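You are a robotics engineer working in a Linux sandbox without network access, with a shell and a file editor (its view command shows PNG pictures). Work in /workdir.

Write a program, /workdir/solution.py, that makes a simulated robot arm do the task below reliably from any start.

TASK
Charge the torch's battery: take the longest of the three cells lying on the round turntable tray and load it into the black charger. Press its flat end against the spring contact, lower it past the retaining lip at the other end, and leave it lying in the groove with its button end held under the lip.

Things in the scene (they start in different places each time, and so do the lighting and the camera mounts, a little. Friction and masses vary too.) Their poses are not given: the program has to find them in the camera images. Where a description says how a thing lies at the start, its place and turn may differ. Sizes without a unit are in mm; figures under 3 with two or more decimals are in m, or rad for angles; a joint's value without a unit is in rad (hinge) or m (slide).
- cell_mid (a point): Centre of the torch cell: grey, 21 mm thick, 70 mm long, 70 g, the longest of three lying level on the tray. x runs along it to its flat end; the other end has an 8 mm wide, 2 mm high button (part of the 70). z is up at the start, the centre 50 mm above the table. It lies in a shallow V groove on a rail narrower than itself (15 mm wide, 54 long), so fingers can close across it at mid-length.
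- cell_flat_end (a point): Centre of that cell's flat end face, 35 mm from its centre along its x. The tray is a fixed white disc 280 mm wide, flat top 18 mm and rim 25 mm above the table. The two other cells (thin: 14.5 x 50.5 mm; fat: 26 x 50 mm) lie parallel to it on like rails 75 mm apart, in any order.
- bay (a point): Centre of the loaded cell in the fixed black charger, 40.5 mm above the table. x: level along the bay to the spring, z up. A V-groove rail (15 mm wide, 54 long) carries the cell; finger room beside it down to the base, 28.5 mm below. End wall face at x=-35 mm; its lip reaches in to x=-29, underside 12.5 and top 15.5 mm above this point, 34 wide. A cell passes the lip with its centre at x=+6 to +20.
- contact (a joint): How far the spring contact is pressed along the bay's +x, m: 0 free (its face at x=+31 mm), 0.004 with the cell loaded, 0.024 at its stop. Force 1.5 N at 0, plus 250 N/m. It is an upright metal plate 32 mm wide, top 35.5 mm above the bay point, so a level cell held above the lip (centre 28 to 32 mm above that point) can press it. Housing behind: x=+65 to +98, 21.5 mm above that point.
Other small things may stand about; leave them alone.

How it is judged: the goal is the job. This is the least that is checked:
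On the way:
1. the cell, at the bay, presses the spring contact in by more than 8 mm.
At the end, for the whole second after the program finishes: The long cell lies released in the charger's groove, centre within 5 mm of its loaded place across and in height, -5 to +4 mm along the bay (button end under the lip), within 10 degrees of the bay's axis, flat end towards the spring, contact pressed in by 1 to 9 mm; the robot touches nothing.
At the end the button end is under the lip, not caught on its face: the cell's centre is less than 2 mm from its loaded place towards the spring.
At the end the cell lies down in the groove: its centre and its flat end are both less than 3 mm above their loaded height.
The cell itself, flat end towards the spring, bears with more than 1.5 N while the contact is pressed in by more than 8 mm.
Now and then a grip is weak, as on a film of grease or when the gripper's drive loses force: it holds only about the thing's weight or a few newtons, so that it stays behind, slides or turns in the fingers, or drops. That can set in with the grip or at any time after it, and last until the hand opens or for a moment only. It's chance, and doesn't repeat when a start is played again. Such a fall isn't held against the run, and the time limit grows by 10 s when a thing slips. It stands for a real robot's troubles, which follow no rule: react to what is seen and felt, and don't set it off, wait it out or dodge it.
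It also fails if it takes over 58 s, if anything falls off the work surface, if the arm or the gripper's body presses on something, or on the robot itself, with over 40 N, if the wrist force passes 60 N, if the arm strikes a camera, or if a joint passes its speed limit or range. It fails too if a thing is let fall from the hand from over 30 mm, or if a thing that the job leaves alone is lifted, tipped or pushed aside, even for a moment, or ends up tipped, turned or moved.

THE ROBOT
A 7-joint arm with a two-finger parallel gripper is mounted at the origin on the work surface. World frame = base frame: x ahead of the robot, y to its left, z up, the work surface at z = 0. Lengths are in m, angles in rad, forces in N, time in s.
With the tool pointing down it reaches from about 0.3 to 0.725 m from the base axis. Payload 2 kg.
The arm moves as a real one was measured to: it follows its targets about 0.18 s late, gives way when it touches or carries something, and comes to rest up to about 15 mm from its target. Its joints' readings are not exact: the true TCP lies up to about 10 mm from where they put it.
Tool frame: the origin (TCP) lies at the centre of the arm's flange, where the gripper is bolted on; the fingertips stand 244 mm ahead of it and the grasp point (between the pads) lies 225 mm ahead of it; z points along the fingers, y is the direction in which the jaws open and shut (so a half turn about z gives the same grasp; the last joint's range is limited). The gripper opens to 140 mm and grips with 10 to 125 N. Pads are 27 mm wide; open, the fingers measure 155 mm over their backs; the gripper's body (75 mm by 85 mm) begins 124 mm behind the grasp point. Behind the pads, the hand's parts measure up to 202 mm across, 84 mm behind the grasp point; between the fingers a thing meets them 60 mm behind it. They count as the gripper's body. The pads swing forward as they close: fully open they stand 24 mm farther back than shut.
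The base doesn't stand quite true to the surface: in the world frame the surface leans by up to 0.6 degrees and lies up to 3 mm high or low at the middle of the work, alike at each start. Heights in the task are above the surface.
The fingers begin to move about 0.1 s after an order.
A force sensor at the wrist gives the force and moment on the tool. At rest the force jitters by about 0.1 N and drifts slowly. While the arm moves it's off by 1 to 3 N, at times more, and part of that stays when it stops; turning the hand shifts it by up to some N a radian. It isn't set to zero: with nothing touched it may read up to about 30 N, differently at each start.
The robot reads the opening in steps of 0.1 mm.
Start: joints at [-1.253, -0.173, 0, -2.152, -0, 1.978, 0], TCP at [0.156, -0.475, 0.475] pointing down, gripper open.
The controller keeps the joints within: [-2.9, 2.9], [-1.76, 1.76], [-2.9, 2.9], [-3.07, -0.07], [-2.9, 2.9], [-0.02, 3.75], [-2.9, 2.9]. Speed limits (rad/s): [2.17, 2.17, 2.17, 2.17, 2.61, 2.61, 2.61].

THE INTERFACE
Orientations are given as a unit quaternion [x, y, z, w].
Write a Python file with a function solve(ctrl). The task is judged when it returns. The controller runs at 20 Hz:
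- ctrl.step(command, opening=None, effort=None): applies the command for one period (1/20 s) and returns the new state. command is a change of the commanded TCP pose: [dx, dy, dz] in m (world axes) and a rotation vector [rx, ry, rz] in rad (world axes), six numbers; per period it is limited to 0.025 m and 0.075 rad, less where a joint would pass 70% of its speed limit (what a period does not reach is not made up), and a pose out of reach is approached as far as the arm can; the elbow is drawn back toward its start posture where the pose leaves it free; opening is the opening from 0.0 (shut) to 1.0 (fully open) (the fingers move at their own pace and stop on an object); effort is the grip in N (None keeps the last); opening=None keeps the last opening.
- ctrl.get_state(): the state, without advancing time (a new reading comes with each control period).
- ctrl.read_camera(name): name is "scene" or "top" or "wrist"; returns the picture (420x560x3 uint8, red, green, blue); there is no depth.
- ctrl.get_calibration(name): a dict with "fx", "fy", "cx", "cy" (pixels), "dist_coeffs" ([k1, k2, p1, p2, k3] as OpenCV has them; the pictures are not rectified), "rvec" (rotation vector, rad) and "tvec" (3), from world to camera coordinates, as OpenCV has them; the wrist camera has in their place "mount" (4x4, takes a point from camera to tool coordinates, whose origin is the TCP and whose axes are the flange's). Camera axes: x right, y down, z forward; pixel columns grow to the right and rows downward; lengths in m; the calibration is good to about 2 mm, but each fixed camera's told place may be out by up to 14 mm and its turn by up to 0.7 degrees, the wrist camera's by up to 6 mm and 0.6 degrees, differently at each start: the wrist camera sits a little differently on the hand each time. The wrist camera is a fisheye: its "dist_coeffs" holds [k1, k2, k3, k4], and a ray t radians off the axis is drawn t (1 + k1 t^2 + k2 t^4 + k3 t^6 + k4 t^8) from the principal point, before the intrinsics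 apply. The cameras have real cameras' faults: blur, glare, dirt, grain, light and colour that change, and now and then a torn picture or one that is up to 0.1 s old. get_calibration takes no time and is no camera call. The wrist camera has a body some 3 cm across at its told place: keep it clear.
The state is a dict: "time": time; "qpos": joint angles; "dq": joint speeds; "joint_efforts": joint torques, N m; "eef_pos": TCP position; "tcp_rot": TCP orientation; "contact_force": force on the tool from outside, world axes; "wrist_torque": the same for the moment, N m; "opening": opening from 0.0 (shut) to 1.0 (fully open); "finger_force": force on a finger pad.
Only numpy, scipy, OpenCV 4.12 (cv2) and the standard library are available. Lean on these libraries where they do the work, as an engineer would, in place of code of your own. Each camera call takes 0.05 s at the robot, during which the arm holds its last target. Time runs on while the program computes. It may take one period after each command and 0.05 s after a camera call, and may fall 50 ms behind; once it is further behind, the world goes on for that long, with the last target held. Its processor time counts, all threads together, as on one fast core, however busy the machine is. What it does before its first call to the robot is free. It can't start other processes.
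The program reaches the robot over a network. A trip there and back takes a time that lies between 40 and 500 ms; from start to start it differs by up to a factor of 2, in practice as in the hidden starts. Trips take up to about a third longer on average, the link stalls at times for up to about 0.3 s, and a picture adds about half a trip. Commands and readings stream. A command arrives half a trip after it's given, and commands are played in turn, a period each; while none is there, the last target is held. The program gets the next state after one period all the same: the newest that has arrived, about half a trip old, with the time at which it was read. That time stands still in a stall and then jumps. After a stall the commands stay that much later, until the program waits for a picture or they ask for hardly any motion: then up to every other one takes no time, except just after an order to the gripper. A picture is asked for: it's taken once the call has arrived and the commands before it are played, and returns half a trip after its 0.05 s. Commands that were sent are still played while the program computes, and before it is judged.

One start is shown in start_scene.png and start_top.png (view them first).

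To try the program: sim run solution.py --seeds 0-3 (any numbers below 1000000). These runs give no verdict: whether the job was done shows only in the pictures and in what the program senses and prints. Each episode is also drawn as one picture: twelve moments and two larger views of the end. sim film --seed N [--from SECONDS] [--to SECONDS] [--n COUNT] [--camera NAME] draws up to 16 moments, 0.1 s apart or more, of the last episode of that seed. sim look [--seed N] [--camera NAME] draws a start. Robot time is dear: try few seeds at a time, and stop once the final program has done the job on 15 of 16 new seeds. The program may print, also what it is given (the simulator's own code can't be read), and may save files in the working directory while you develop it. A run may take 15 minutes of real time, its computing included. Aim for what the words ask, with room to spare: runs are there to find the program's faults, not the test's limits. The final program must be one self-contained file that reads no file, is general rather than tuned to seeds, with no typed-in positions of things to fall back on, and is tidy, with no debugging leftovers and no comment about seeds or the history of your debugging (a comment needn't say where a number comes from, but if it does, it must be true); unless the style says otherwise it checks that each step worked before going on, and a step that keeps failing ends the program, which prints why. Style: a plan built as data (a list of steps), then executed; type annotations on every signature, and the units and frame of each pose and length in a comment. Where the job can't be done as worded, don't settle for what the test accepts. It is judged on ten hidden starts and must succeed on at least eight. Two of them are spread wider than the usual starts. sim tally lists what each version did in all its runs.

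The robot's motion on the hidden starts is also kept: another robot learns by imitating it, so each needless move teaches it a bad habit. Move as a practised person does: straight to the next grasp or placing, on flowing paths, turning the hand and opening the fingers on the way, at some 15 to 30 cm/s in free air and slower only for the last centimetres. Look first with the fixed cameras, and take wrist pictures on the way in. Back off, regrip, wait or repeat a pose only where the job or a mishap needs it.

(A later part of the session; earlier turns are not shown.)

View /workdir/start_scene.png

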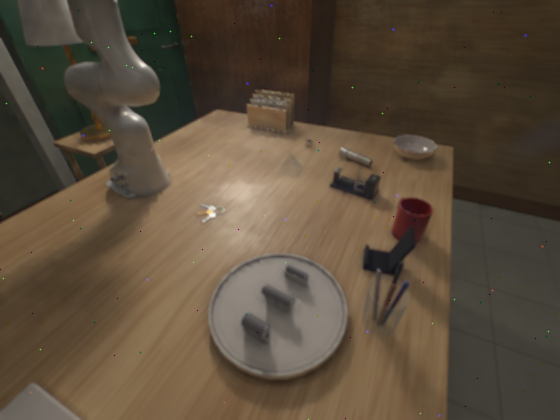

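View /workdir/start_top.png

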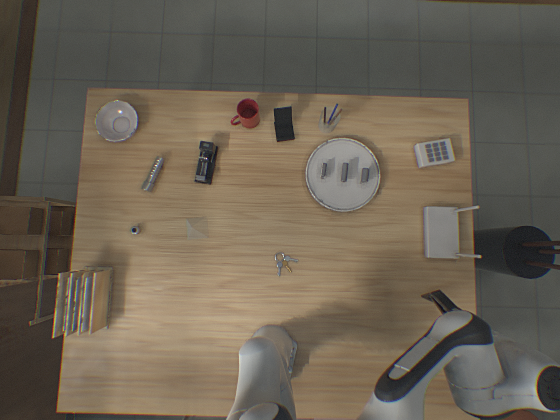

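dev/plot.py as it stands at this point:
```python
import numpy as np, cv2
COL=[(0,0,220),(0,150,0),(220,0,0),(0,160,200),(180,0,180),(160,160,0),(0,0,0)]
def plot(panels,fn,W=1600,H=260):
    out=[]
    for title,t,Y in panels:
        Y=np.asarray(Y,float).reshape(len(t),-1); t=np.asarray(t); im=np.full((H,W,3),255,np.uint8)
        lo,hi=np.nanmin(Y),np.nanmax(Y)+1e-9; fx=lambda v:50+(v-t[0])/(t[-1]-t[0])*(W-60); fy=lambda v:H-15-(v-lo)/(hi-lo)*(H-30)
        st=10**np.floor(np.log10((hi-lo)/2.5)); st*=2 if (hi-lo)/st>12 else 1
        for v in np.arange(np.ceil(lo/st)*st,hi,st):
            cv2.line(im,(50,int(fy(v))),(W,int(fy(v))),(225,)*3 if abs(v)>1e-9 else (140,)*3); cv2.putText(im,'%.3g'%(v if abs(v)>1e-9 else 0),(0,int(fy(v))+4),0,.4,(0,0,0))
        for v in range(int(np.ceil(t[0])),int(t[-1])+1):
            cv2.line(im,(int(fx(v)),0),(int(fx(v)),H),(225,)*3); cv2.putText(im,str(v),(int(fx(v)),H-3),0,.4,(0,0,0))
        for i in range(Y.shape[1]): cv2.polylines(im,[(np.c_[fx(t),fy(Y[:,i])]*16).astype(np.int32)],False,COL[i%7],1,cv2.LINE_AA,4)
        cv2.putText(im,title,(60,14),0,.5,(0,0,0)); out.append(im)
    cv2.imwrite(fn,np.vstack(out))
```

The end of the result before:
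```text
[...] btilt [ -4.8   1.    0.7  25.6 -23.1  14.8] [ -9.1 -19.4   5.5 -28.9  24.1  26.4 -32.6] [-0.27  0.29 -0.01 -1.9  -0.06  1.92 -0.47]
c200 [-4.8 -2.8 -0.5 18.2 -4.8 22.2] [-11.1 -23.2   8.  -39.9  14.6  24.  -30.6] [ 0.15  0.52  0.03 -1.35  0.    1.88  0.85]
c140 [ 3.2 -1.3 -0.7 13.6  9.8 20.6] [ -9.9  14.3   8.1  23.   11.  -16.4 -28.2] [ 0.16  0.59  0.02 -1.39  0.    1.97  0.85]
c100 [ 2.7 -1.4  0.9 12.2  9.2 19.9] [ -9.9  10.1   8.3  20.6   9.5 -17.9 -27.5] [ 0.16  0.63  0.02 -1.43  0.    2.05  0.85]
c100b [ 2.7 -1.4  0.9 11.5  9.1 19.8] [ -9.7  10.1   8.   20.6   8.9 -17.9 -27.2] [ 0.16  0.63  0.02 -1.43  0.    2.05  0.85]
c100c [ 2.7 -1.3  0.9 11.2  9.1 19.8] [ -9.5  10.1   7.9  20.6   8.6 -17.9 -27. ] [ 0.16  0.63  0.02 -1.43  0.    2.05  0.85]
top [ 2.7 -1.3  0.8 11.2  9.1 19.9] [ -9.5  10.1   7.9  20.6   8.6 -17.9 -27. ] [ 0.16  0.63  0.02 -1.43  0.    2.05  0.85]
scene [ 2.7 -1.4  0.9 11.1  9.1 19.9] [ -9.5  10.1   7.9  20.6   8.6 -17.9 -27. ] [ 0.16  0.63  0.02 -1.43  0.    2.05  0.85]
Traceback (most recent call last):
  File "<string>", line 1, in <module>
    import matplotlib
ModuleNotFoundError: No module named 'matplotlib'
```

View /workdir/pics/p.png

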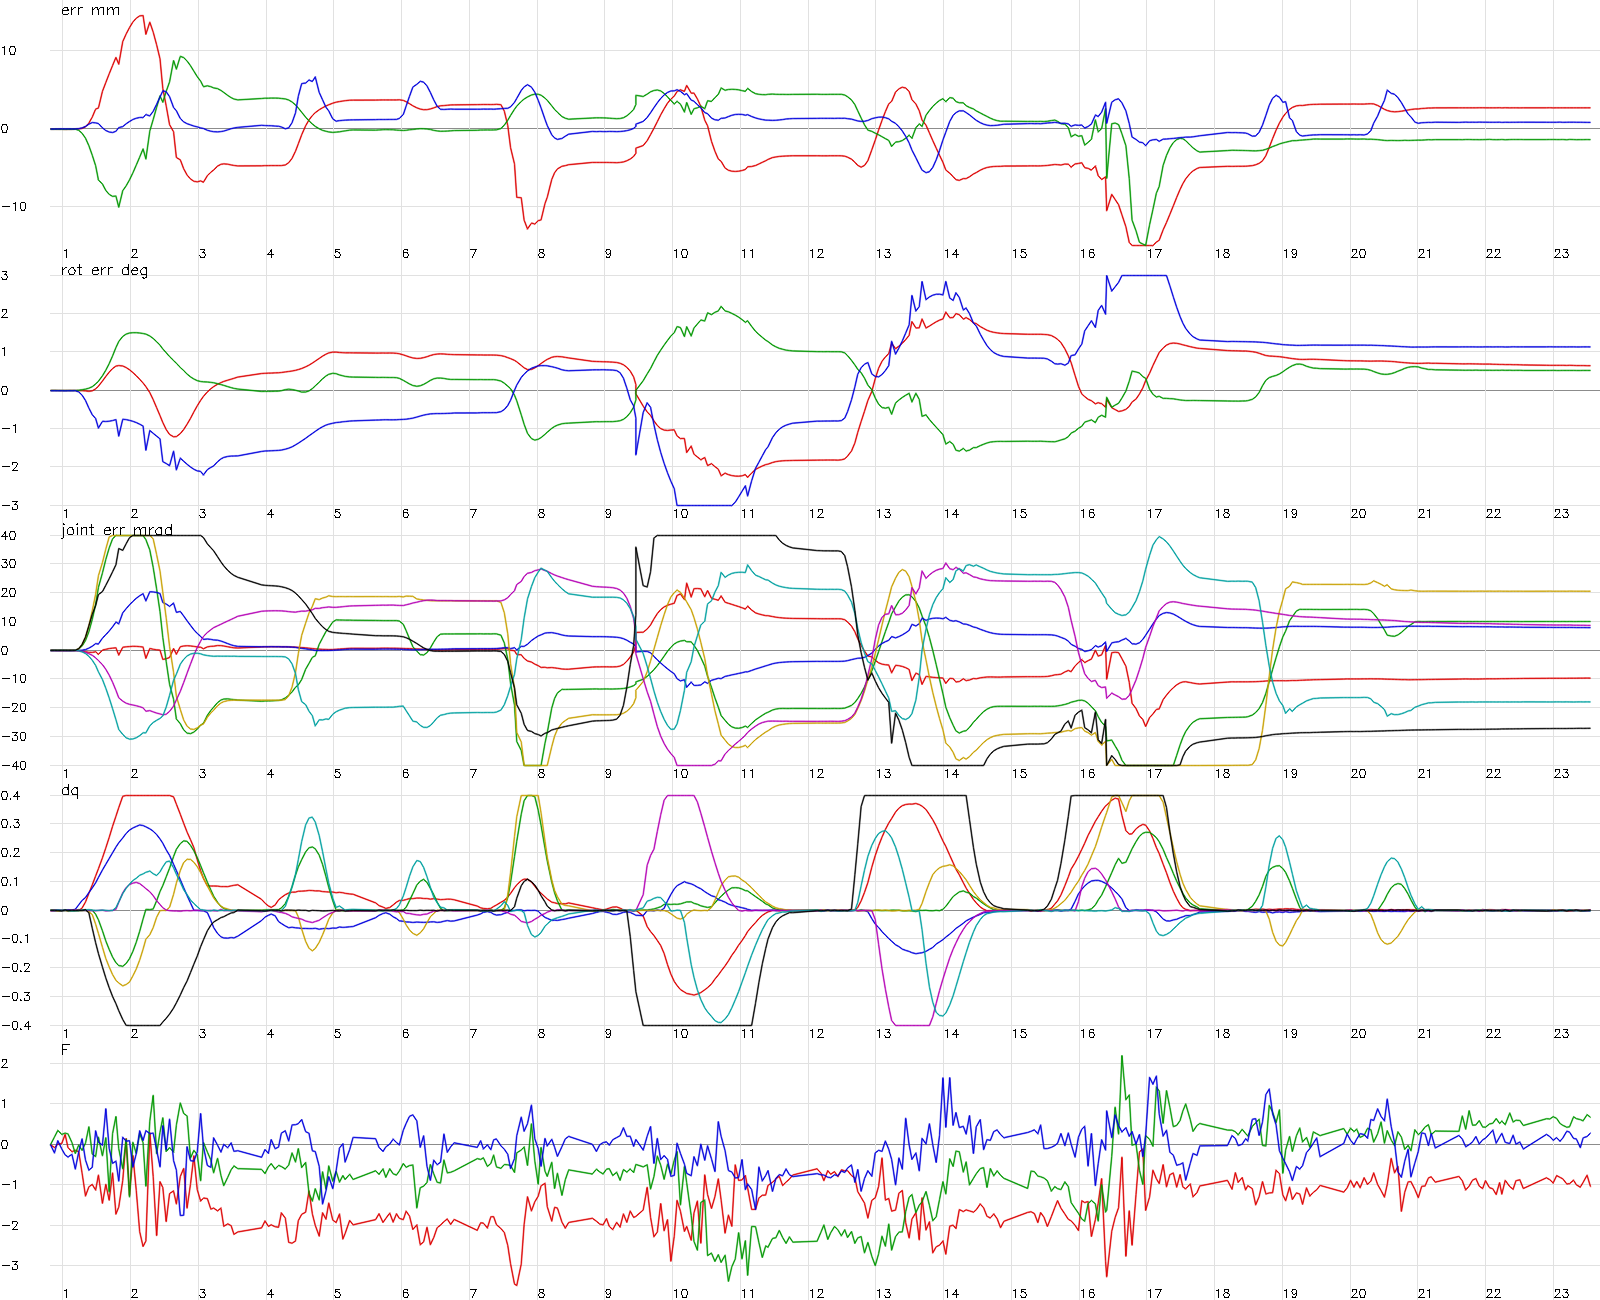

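```bash
cd /workdir; cat > dev/ident.py <<'E'
import pickle,numpy as np,sys
sys.path.insert(0,'dev')
from plot import plot
from scipy.spatial.transform import Rotation as Ro
np.set_printoptions(linewidth=200,suppress=True,precision=3)
d=pickle.load(open('data/survey.pkl','rb'));L=d['log']
def frames(q):
    a=[0,0,0,.0825,-.0825,0,.088];dd=[.333,0,.316,0,.384,0,.107];al=np.array([0,-1,1,1,-1,1,1])*np.pi/2
    T=np.eye(4);F=[]
    for i in range(7):
        ca,sa,c,s=np.cos(al[i]),np.sin(al[i]),np.cos(q[i]),np.sin(q[i])
        T=T@np.array([[c,-s,0,a[i]],[s*ca,c*ca,-sa,-dd[i]*sa],[s*sa,c*sa,ca,dd[i]*ca],[0,0,0,1]]);F.append(T)
    return np.array(F)
def fk(q):
    F=frames(q);Z=F[:,:3,2];O=F[:,:3,3]
    return F[-1],np.vstack([np.cross(Z,O[-1]-O).T,Z.T])
def greg(q):
    F=frames(q);Y=np.zeros((7,28));g=np.array([0,0,9.81])
    for l in range(7):
        for j in range(l+1):
            z=F[j,:3,2]; Y[j,4*l]=g@np.cross(z,F[l,:3,3]-F[j,:3,3])
            for k in range(3): Y[j,4*l+1+k]=g@np.cross(z,F[l,:3,k])
    return Y
t=np.array([l[3]['time'] for l in L]);Q=np.array([l[3]['qpos'] for l in L]);DQ=np.array([l[3]['dq'] for l in L]);E=np.array([l[3]['joint_efforts'] for l in L])
def targets(k):
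    q=Q[0].copy();out=[]
    for l in L:
        T,J=fk(q);N=np.eye(7)-np.linalg.pinv(J)@J; q=q-k*N[:,2]*q[2]
        for it in range(3):
            T,J=fk(q);e=np.r_[l[0]-T[:3,3],(Ro.from_quat(l[1])*Ro.from_matrix(T[:3,:3]).inv()).as_rotvec()]; q=q+np.linalg.pinv(J)@e
        out.append(q)
    return np.array(out)
# play time of each command: bursts between pictures
G=np.array([greg(q) for q in Q]);JJ=np.array([fk(q)[1] for q in Q])
plot([('eff',t,E-E[0]),('q1 q3',t,np.c_[Q[:,2],targets(0.03)[:,2],targets(0.05)[:,2],targets(0.02)[:,2]])],'pics/p.png',H=450)
for k in (0.02,0.03,0.04,0.05,.06):
  QD=targets(k)
  for dl in (2,2.5,3,3.5,4,4.5,5):
    idx=np.arange(len(t))-dl; qd=np.array([np.interp(idx,np.arange(len(t)),QD[:,j]) for j in range(7)]).T
    e=qd-Q; A=[];b=[]
    for i in range(len(t)):
        if t[i]>16 and t[i]<17.5 or np.abs(DQ[i]).max()>0.5: continue
        J=JJ[i];Kt=J[:3].T@J[:3];Kr=J[3:].T@J[3:]
        A.append(np.c_[np.diag(e[i]),Kt@e[i],Kr@e[i],-np.diag(DQ[i]),-Kt@DQ[i],-Kr@DQ[i],G[i],np.eye(7)]);b.append(E[i])
    A=np.vstack(A);b=np.concatenate(b);x=np.linalg.lstsq(A,b,rcond=1e-9)[0]
    print(k,dl,np.std(A@x-b).round(4),x[:18].round(1))
E
python3 dev/ident.py
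```

View /workdir/pics/p.png

```text
0.02 2 0.2949 [ -1.6  20.9  -6.4  20.9  17.3  16.1   7.3 127.4   4.2   2.1   4.3  -0.3   4.4   0.2   2.1   0.3  16.1   1.8]
0.02 2.5 0.2689 [ -1.5  22.2  -6.3  23.4  17.3  17.6   8.2 154.5   5.5   1.9   4.6  -0.5   5.2  -0.3   2.3   0.5  19.6   2. ]
0.02 3 0.2386 [ -1.2  23.   -6.2  25.8  16.9  19.    8.5 194.2   7.7   1.6   4.8  -1.1   5.9  -0.9   2.5   0.6  24.6   2.3]
0.02 3.5 0.2103 [ -1.   23.5  -6.2  27.5  16.2  20.2   7.9 245.5  10.4   1.2   5.   -1.8   6.3  -1.6   2.6   0.4  29.7   2.6]
0.02 4 0.1833 [ -0.4  23.   -6.4  27.8  15.6  21.2   6.  322.2  14.5   0.6   5.1  -2.9   6.4  -2.5   2.5   0.   36.9   2.8]
0.02 4.5 0.1718 [ -0.1  22.5  -6.7  26.4  15.1  22.2   3.5 412.1  18.3  -0.3   5.2  -4.2   6.   -3.4   2.2  -0.4  42.    2.9]
0.02 5 0.1895 [  0.2  22.1  -7.6  22.8  15.1  23.6   0.6 522.5  22.3  -1.5   5.6  -6.    5.3  -4.5   1.9  -0.7  45.5   2.7]
0.03 2 0.2946 [ -6.9  20.5  -1.5  20.2  19.4  16.7   7.8 135.5   3.6   0.8   4.1  -0.9   4.3   1.    2.2   0.1  18.1   1.8]
0.03 2.5 0.2676 [ -6.7  21.9  -1.9  22.7  20.7  18.4   9.  163.    4.7   0.7   4.4  -1.4   5.1   1.1   2.5   0.5  21.6   1.9]
0.03 3 0.2362 [ -6.1  22.9  -2.6  25.   21.7  20.    9.7 202.6   6.7   0.5   4.7  -2.2   5.8   1.    2.7   0.7  26.6   2.2]
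0.03 3.5 0.2068 [ -5.3  23.6  -3.5  26.7  22.5  21.4   9.3 253.2   9.2   0.3   4.8  -3.    6.3   0.6   2.8   0.6  31.5   2.4]
0.03 4 0.1795 [ -3.7  23.4  -4.8  27.   23.3  22.6   7.5 328.1  13.1  -0.1   4.9  -4.3   6.4   0.1   2.7   0.3  38.4   2.6]
0.03 4.5 0.1684 [ -2.1  23.1  -6.5  25.7  24.1  23.7   5.  414.9  17.   -0.7   5.1  -5.6   6.   -0.6   2.4  -0.1  43.2   2.7]
0.03 5 0.1877 [ -0.   22.8  -9.   22.1  25.7  25.1   1.7 521.4  21.2  -1.7   5.5  -7.6   5.3  -1.5   2.1  -0.4  46.4   2.6]
0.04 2 0.297 [ -4.9  20.6   5.1  21.1  16.8  16.3   7.2 126.6   4.    0.7   4.1  -0.    4.5  -0.6   2.1  -0.4  16.7   2. ]
0.04 2.5 0.2703 [ -4.7  21.9   4.8  23.7  17.9  17.8   8.2 153.4   5.3   0.6   4.4  -0.6   5.3  -0.4   2.4  -0.1  20.2   2.2]
0.04 3 0.239 [ -4.1  22.8   4.4  25.9  18.8  19.4   8.8 193.    7.5   0.5   4.6  -1.5   6.   -0.4   2.6   0.1  25.2   2.5]
0.04 3.5 0.2098 [ -3.2  23.3   3.7  27.5  19.7  20.7   8.5 243.8  10.1   0.3   4.7  -2.5   6.4  -0.6   2.6   0.1  30.3   2.7]
0.04 4 0.1827 [ -1.7  23.1   2.7  27.7  20.7  22.2   7.1 319.8  13.7  -0.2   4.9  -4.    6.5  -1.    2.6  -0.1  37.4   2.9]
0.04 4.5 0.1726 [  0.4  23.    1.1  26.1  22.1  23.6   5.1 407.7  17.1  -0.8   5.   -5.6   6.   -1.5   2.4  -0.3  42.3   2.8]
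0.04 5 0.1929 [  2.9  23.2  -0.9  22.1  24.3  25.6   2.6 515.   20.2  -1.9   5.5  -7.8   5.3  -2.2   2.1  -0.5  45.7   2.6]
0.05 2 0.2988 [ -0.2  21.    5.5  21.4  15.2  16.    6.6 122.4   4.3   1.9   4.3   1.1   4.6  -2.    2.   -0.4  15.4   2. ]
0.05 2.5 0.2721 [  0.1  22.3   5.4  23.9  16.1  17.6   7.6 149.6   5.7   1.8   4.6   0.6   5.4  -1.9   2.3  -0.1  19.    2.2]
0.05 3 0.2404 [  0.3  23.1   5.4  26.1  16.9  19.2   8.2 189.6   7.9   1.5   4.8  -0.1   6.   -1.9   2.6   0.1  24.    2.5]
0.05 3.5 0.2108 [  0.7  23.7   5.1  27.7  17.5  20.6   8.  240.8  10.4   1.1   4.9  -1.1   6.4  -2.1   2.6   0.1  29.2   2.7]
0.05 4 0.1829 [  1.1  23.5   4.8  27.7  18.1  22.1   6.8 316.7  13.9   0.4   5.   -2.5   6.5  -2.5   2.6  -0.1  36.2   2.9]
0.05 4.5 0.1725 [  1.9  23.6   4.1  26.   19.1  23.7   5.2 403.5  16.9  -0.4   5.2  -4.1   6.1  -3.    2.4  -0.3  40.9   2.8]
0.05 5 0.1931 [  2.8  24.3   3.5  22.1  20.7  25.7   3.3 506.5  19.5  -1.6   5.8  -6.3   5.4  -3.7   2.1  -0.5  43.7   2.5]
0.06 2 0.2998 [  1.2  21.2   4.5  21.3  14.1  16.    6.3 122.9   4.5   2.5   4.4   1.4   4.6  -2.9   2.   -0.5  15.1   2. ]
0.06 2.5 0.2731 [  1.3  22.5   4.5  23.8  14.9  17.6   7.2 150.3   5.9   2.3   4.7   1.    5.4  -2.8   2.3  -0.2  18.6   2.2]
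0.06 3 0.2414 [  1.4  23.4   4.6  26.   15.5  19.2   7.8 190.6   8.    1.9   4.9   0.3   6.1  -2.9   2.6   0.   23.7   2.4]
0.06 3.5 0.2117 [  1.5  24.    4.5  27.5  15.9  20.6   7.6 241.8  10.5   1.5   5.   -0.5   6.5  -3.1   2.6   0.   28.8   2.6]
0.06 4 0.1835 [  1.5  24.    4.5  27.5  16.3  22.1   6.5 317.   14.    0.8   5.2  -1.9   6.5  -3.5   2.6  -0.1  35.7   2.8]
0.06 4.5 0.1728 [  1.8  24.2   4.2  25.9  17.   23.7   5.  402.5  17.   -0.1   5.4  -3.4   6.1  -4.    2.4  -0.3  40.2   2.8]
0.06 5 0.1932 [  2.   25.    4.1  22.1  18.1  25.6   3.2 502.3  19.6  -1.3   5.9  -5.5   5.4  -4.6   2.1  -0.5  42.6   2.6]
```

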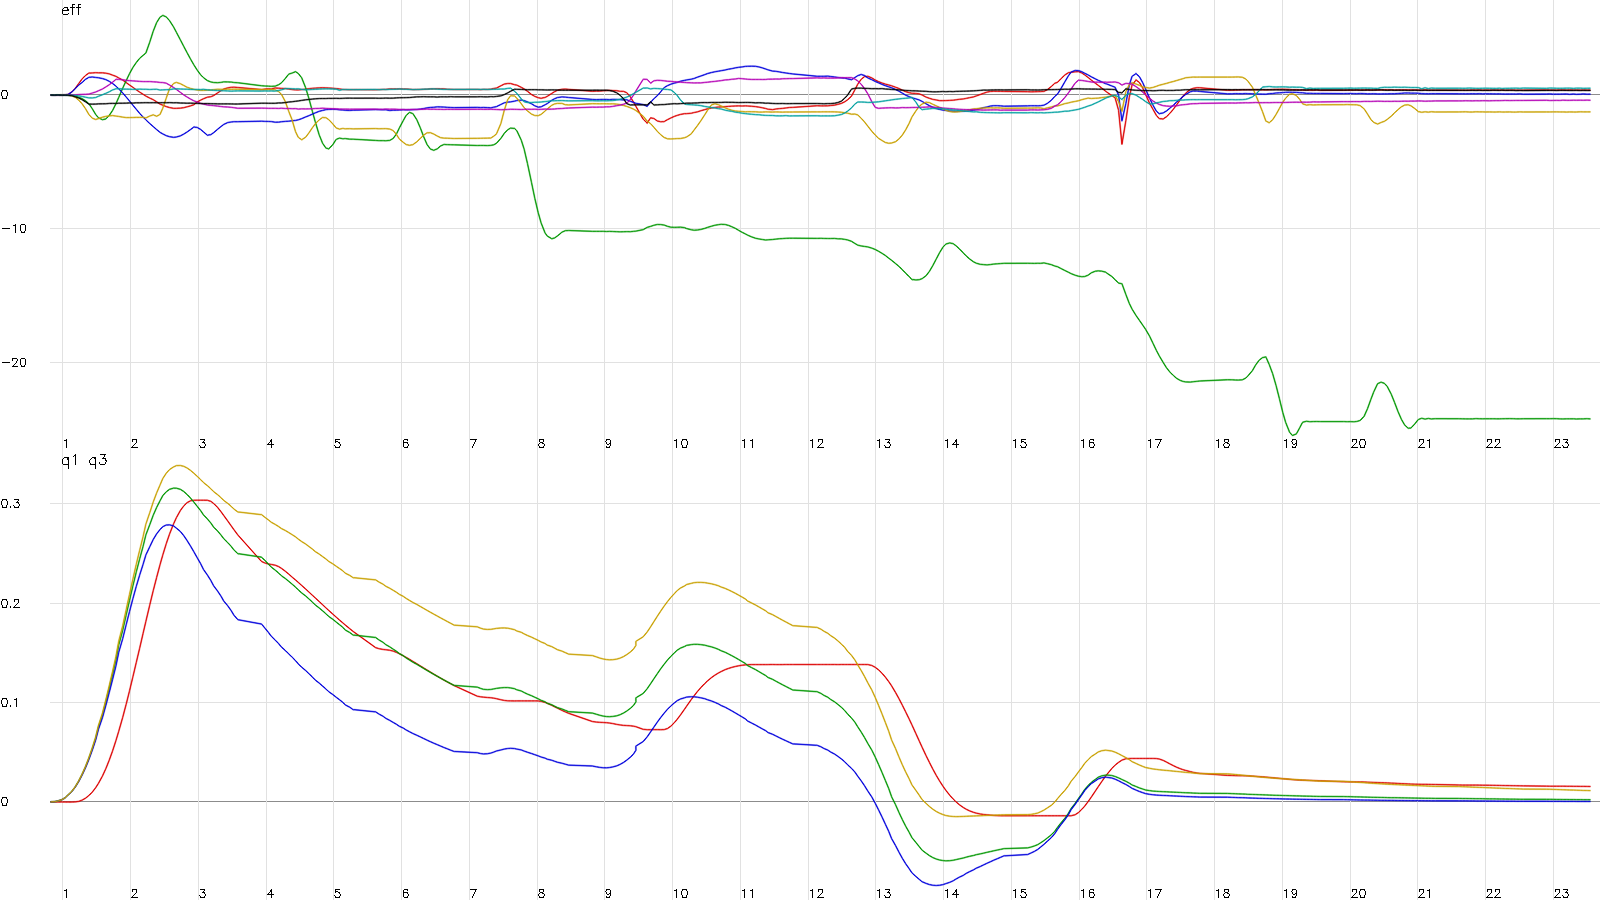

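```bash
cd /workdir; cat > dev/ident2.py <<'E'
exec(open('dev/ident.py').read().split('plot([')[0])
from scipy.optimize import least_squares
KQ=np.array([40,30,50,25,35,25,10.]);DQd=np.array([4,6,5,5,3,2,1.]);KX=np.array([400]*3+[15]*3);DX=np.array([37]*3+[2]*3)
m=[4.97,.647,3.23,3.59,1.23,1.67,1.8]
com=np.array([[.004,.002,-.05],[-.003,-.029,.003],[.028,.039,-.067],[-.053,.104,.027],[-.012,.041,-.038],[.06,-.014,-.01],[0.005,0,.03]])
I=[.02,.02,.03,.025,.025,.004,.012]
def mass(q):
    F=frames(q);Z=F[:,:3,2];O=F[:,:3,3];M=np.eye(7)*.1
    for l in range(7):
        c=F[l,:3,:3]@com[l]+O[l];Jv=np.cross(Z,c-O).T.copy();Jw=Z.T.copy();Jv[:,l+1:]=0;Jw[:,l+1:]=0
        M+=m[l]*Jv.T@Jv+I[l]*Jw.T@Jw
    return M
MM=np.array([mass(q) for q in Q]);ACC=np.gradient(DQ,axis=0)/.05
A=[];b=[];jj=[]
for i in range(len(t)):
    for j in range(7):
        if abs(DQ[i,j])>0.015 and not 16.2<t[i]<16.9:
            r=np.zeros(22);r[j]=np.sign(DQ[i,j]);r[7+j]=DQ[i,j];r[14]=(MM[i]@ACC[i])[j];r[15+j]=ACC[i,j];A.append(np.r_[r,G[i,j]]);b.append(E[i,j]);jj.append(j)
A=np.array(A);b=np.array(b);jj=np.array(jj);x=np.linalg.lstsq(A,b,rcond=1e-4)[0];r=A@x-b
print('coul',x[:7],'visc',x[7:14],'M',x[14],x[15:22],[r[jj==j].std().round(3) for j in range(7)])
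tau=E-G@x[22:]
plot([('tau q%d, dq*3'%(j+1),t,np.clip(np.c_[tau[:,j]-x[14]*np.einsum('ij,ij->i',MM[:,j],ACC)-x[15+j]*ACC[:,j],DQ[:,j]*5],-2,2)) for j in range(7)],'pics/p.png',H=200)
E
python3 dev/ident2.py
```

View /workdir/pics/p.png

```text
coul [0.608 1.106 1.06  1.277 1.038 0.465 0.526] visc [-0.632  0.278 -4.25  -0.545 -0.14  -0.148 -0.038] M 0.8436926352949168 [ 0.141  0.161 -0.243  0.065 -0.12  -0.002 -0.062] [np.float64(0.244), np.float64(0.16), np.float64(0.235), np.float64(0.099), np.float64(0.095), np.float64(0.046), np.float64(0.038)]
```

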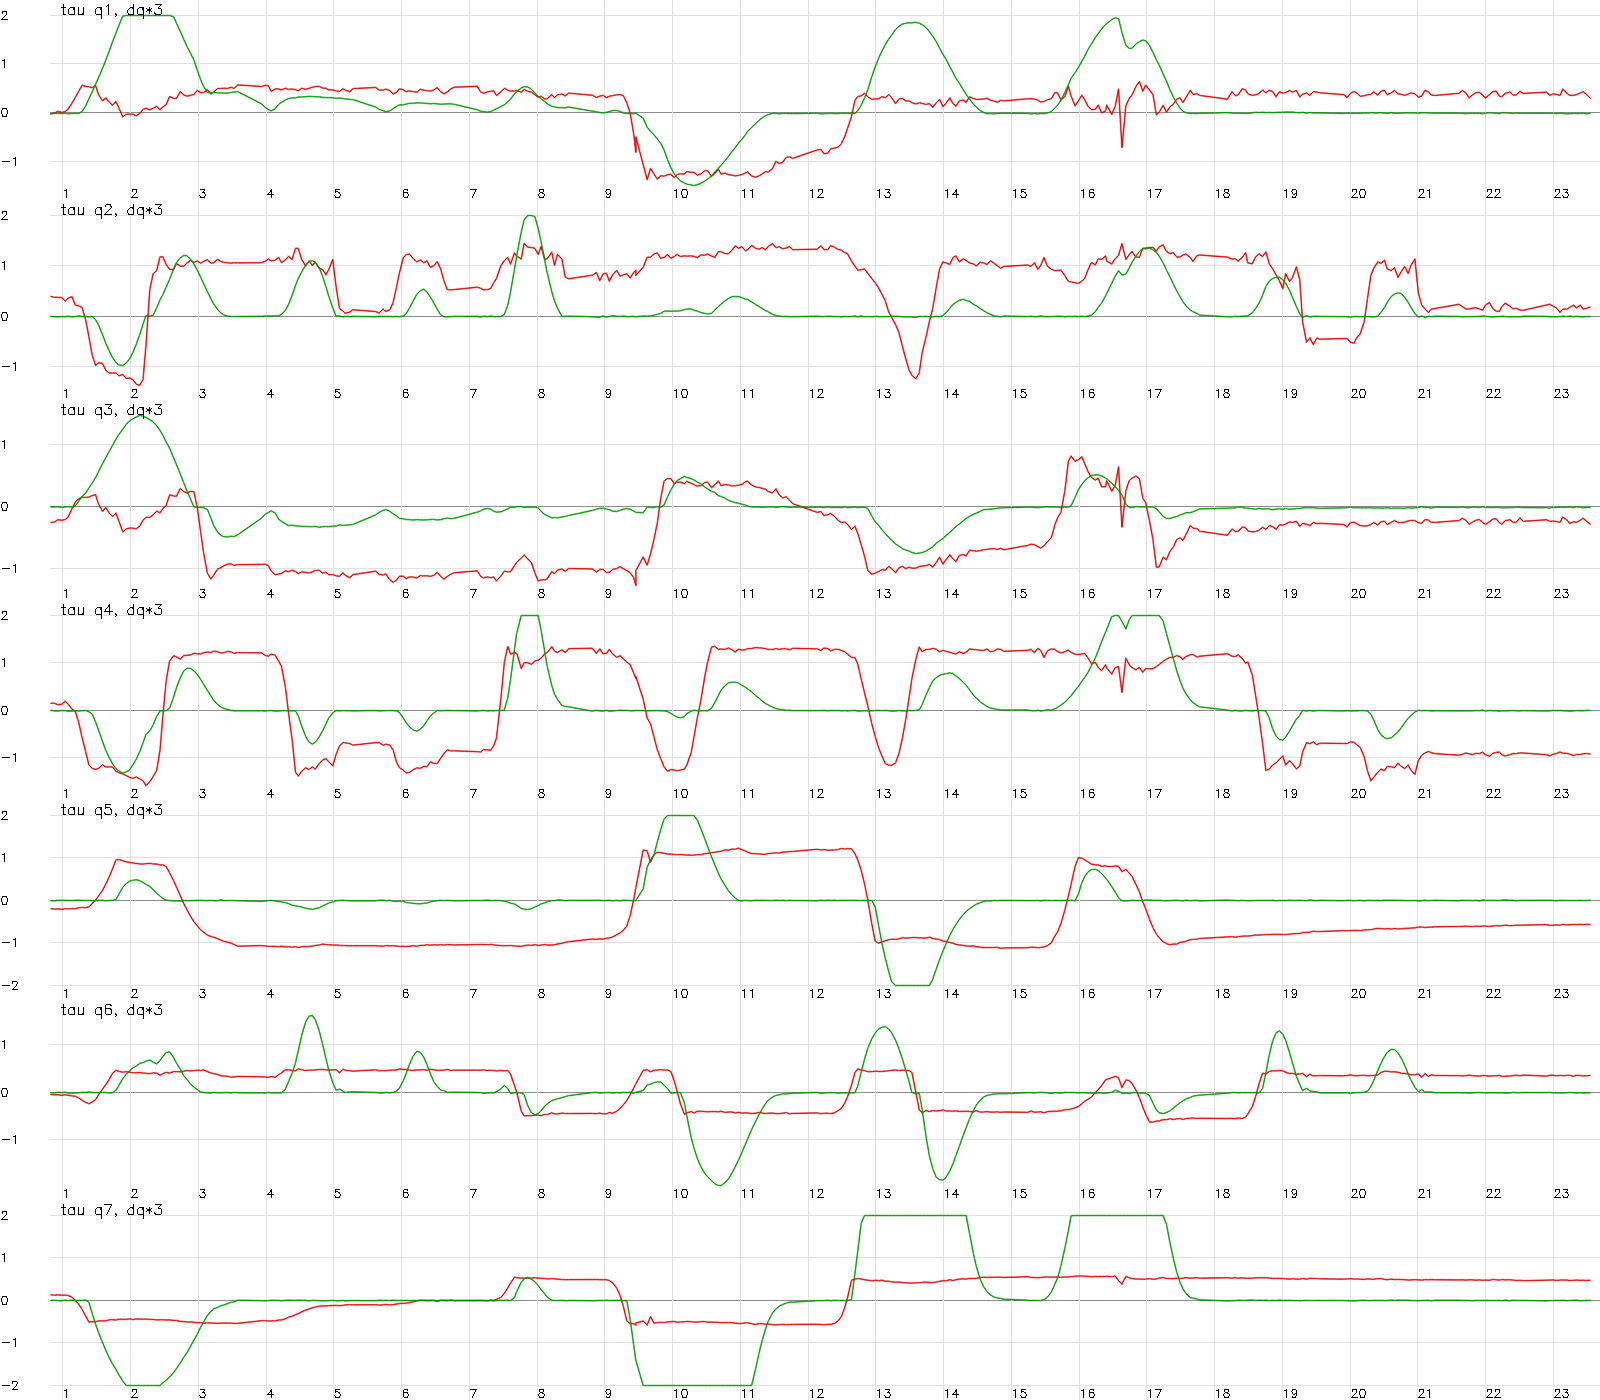

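```bash
cd /workdir; for s in $(seq 0 39); do p=$(sim look --seed $s --camera wrist | awk '{print $2}'); mv $p looks/wrist_$s.png; done; python3 -c "
import cv2,numpy as np
ims=[cv2.resize(cv2.imread(f'looks/wrist_{s}.png')[200:],None,fx=.7,fy=.7,interpolation=cv2.INTER_AREA) for s in range(40)]
cv2.imwrite(f'pics/m0.png',np.vstack([np.hstack(ims[i*5:i*5+5]) for i in range(8)]))
"
```

View /workdir/pics/m0.png

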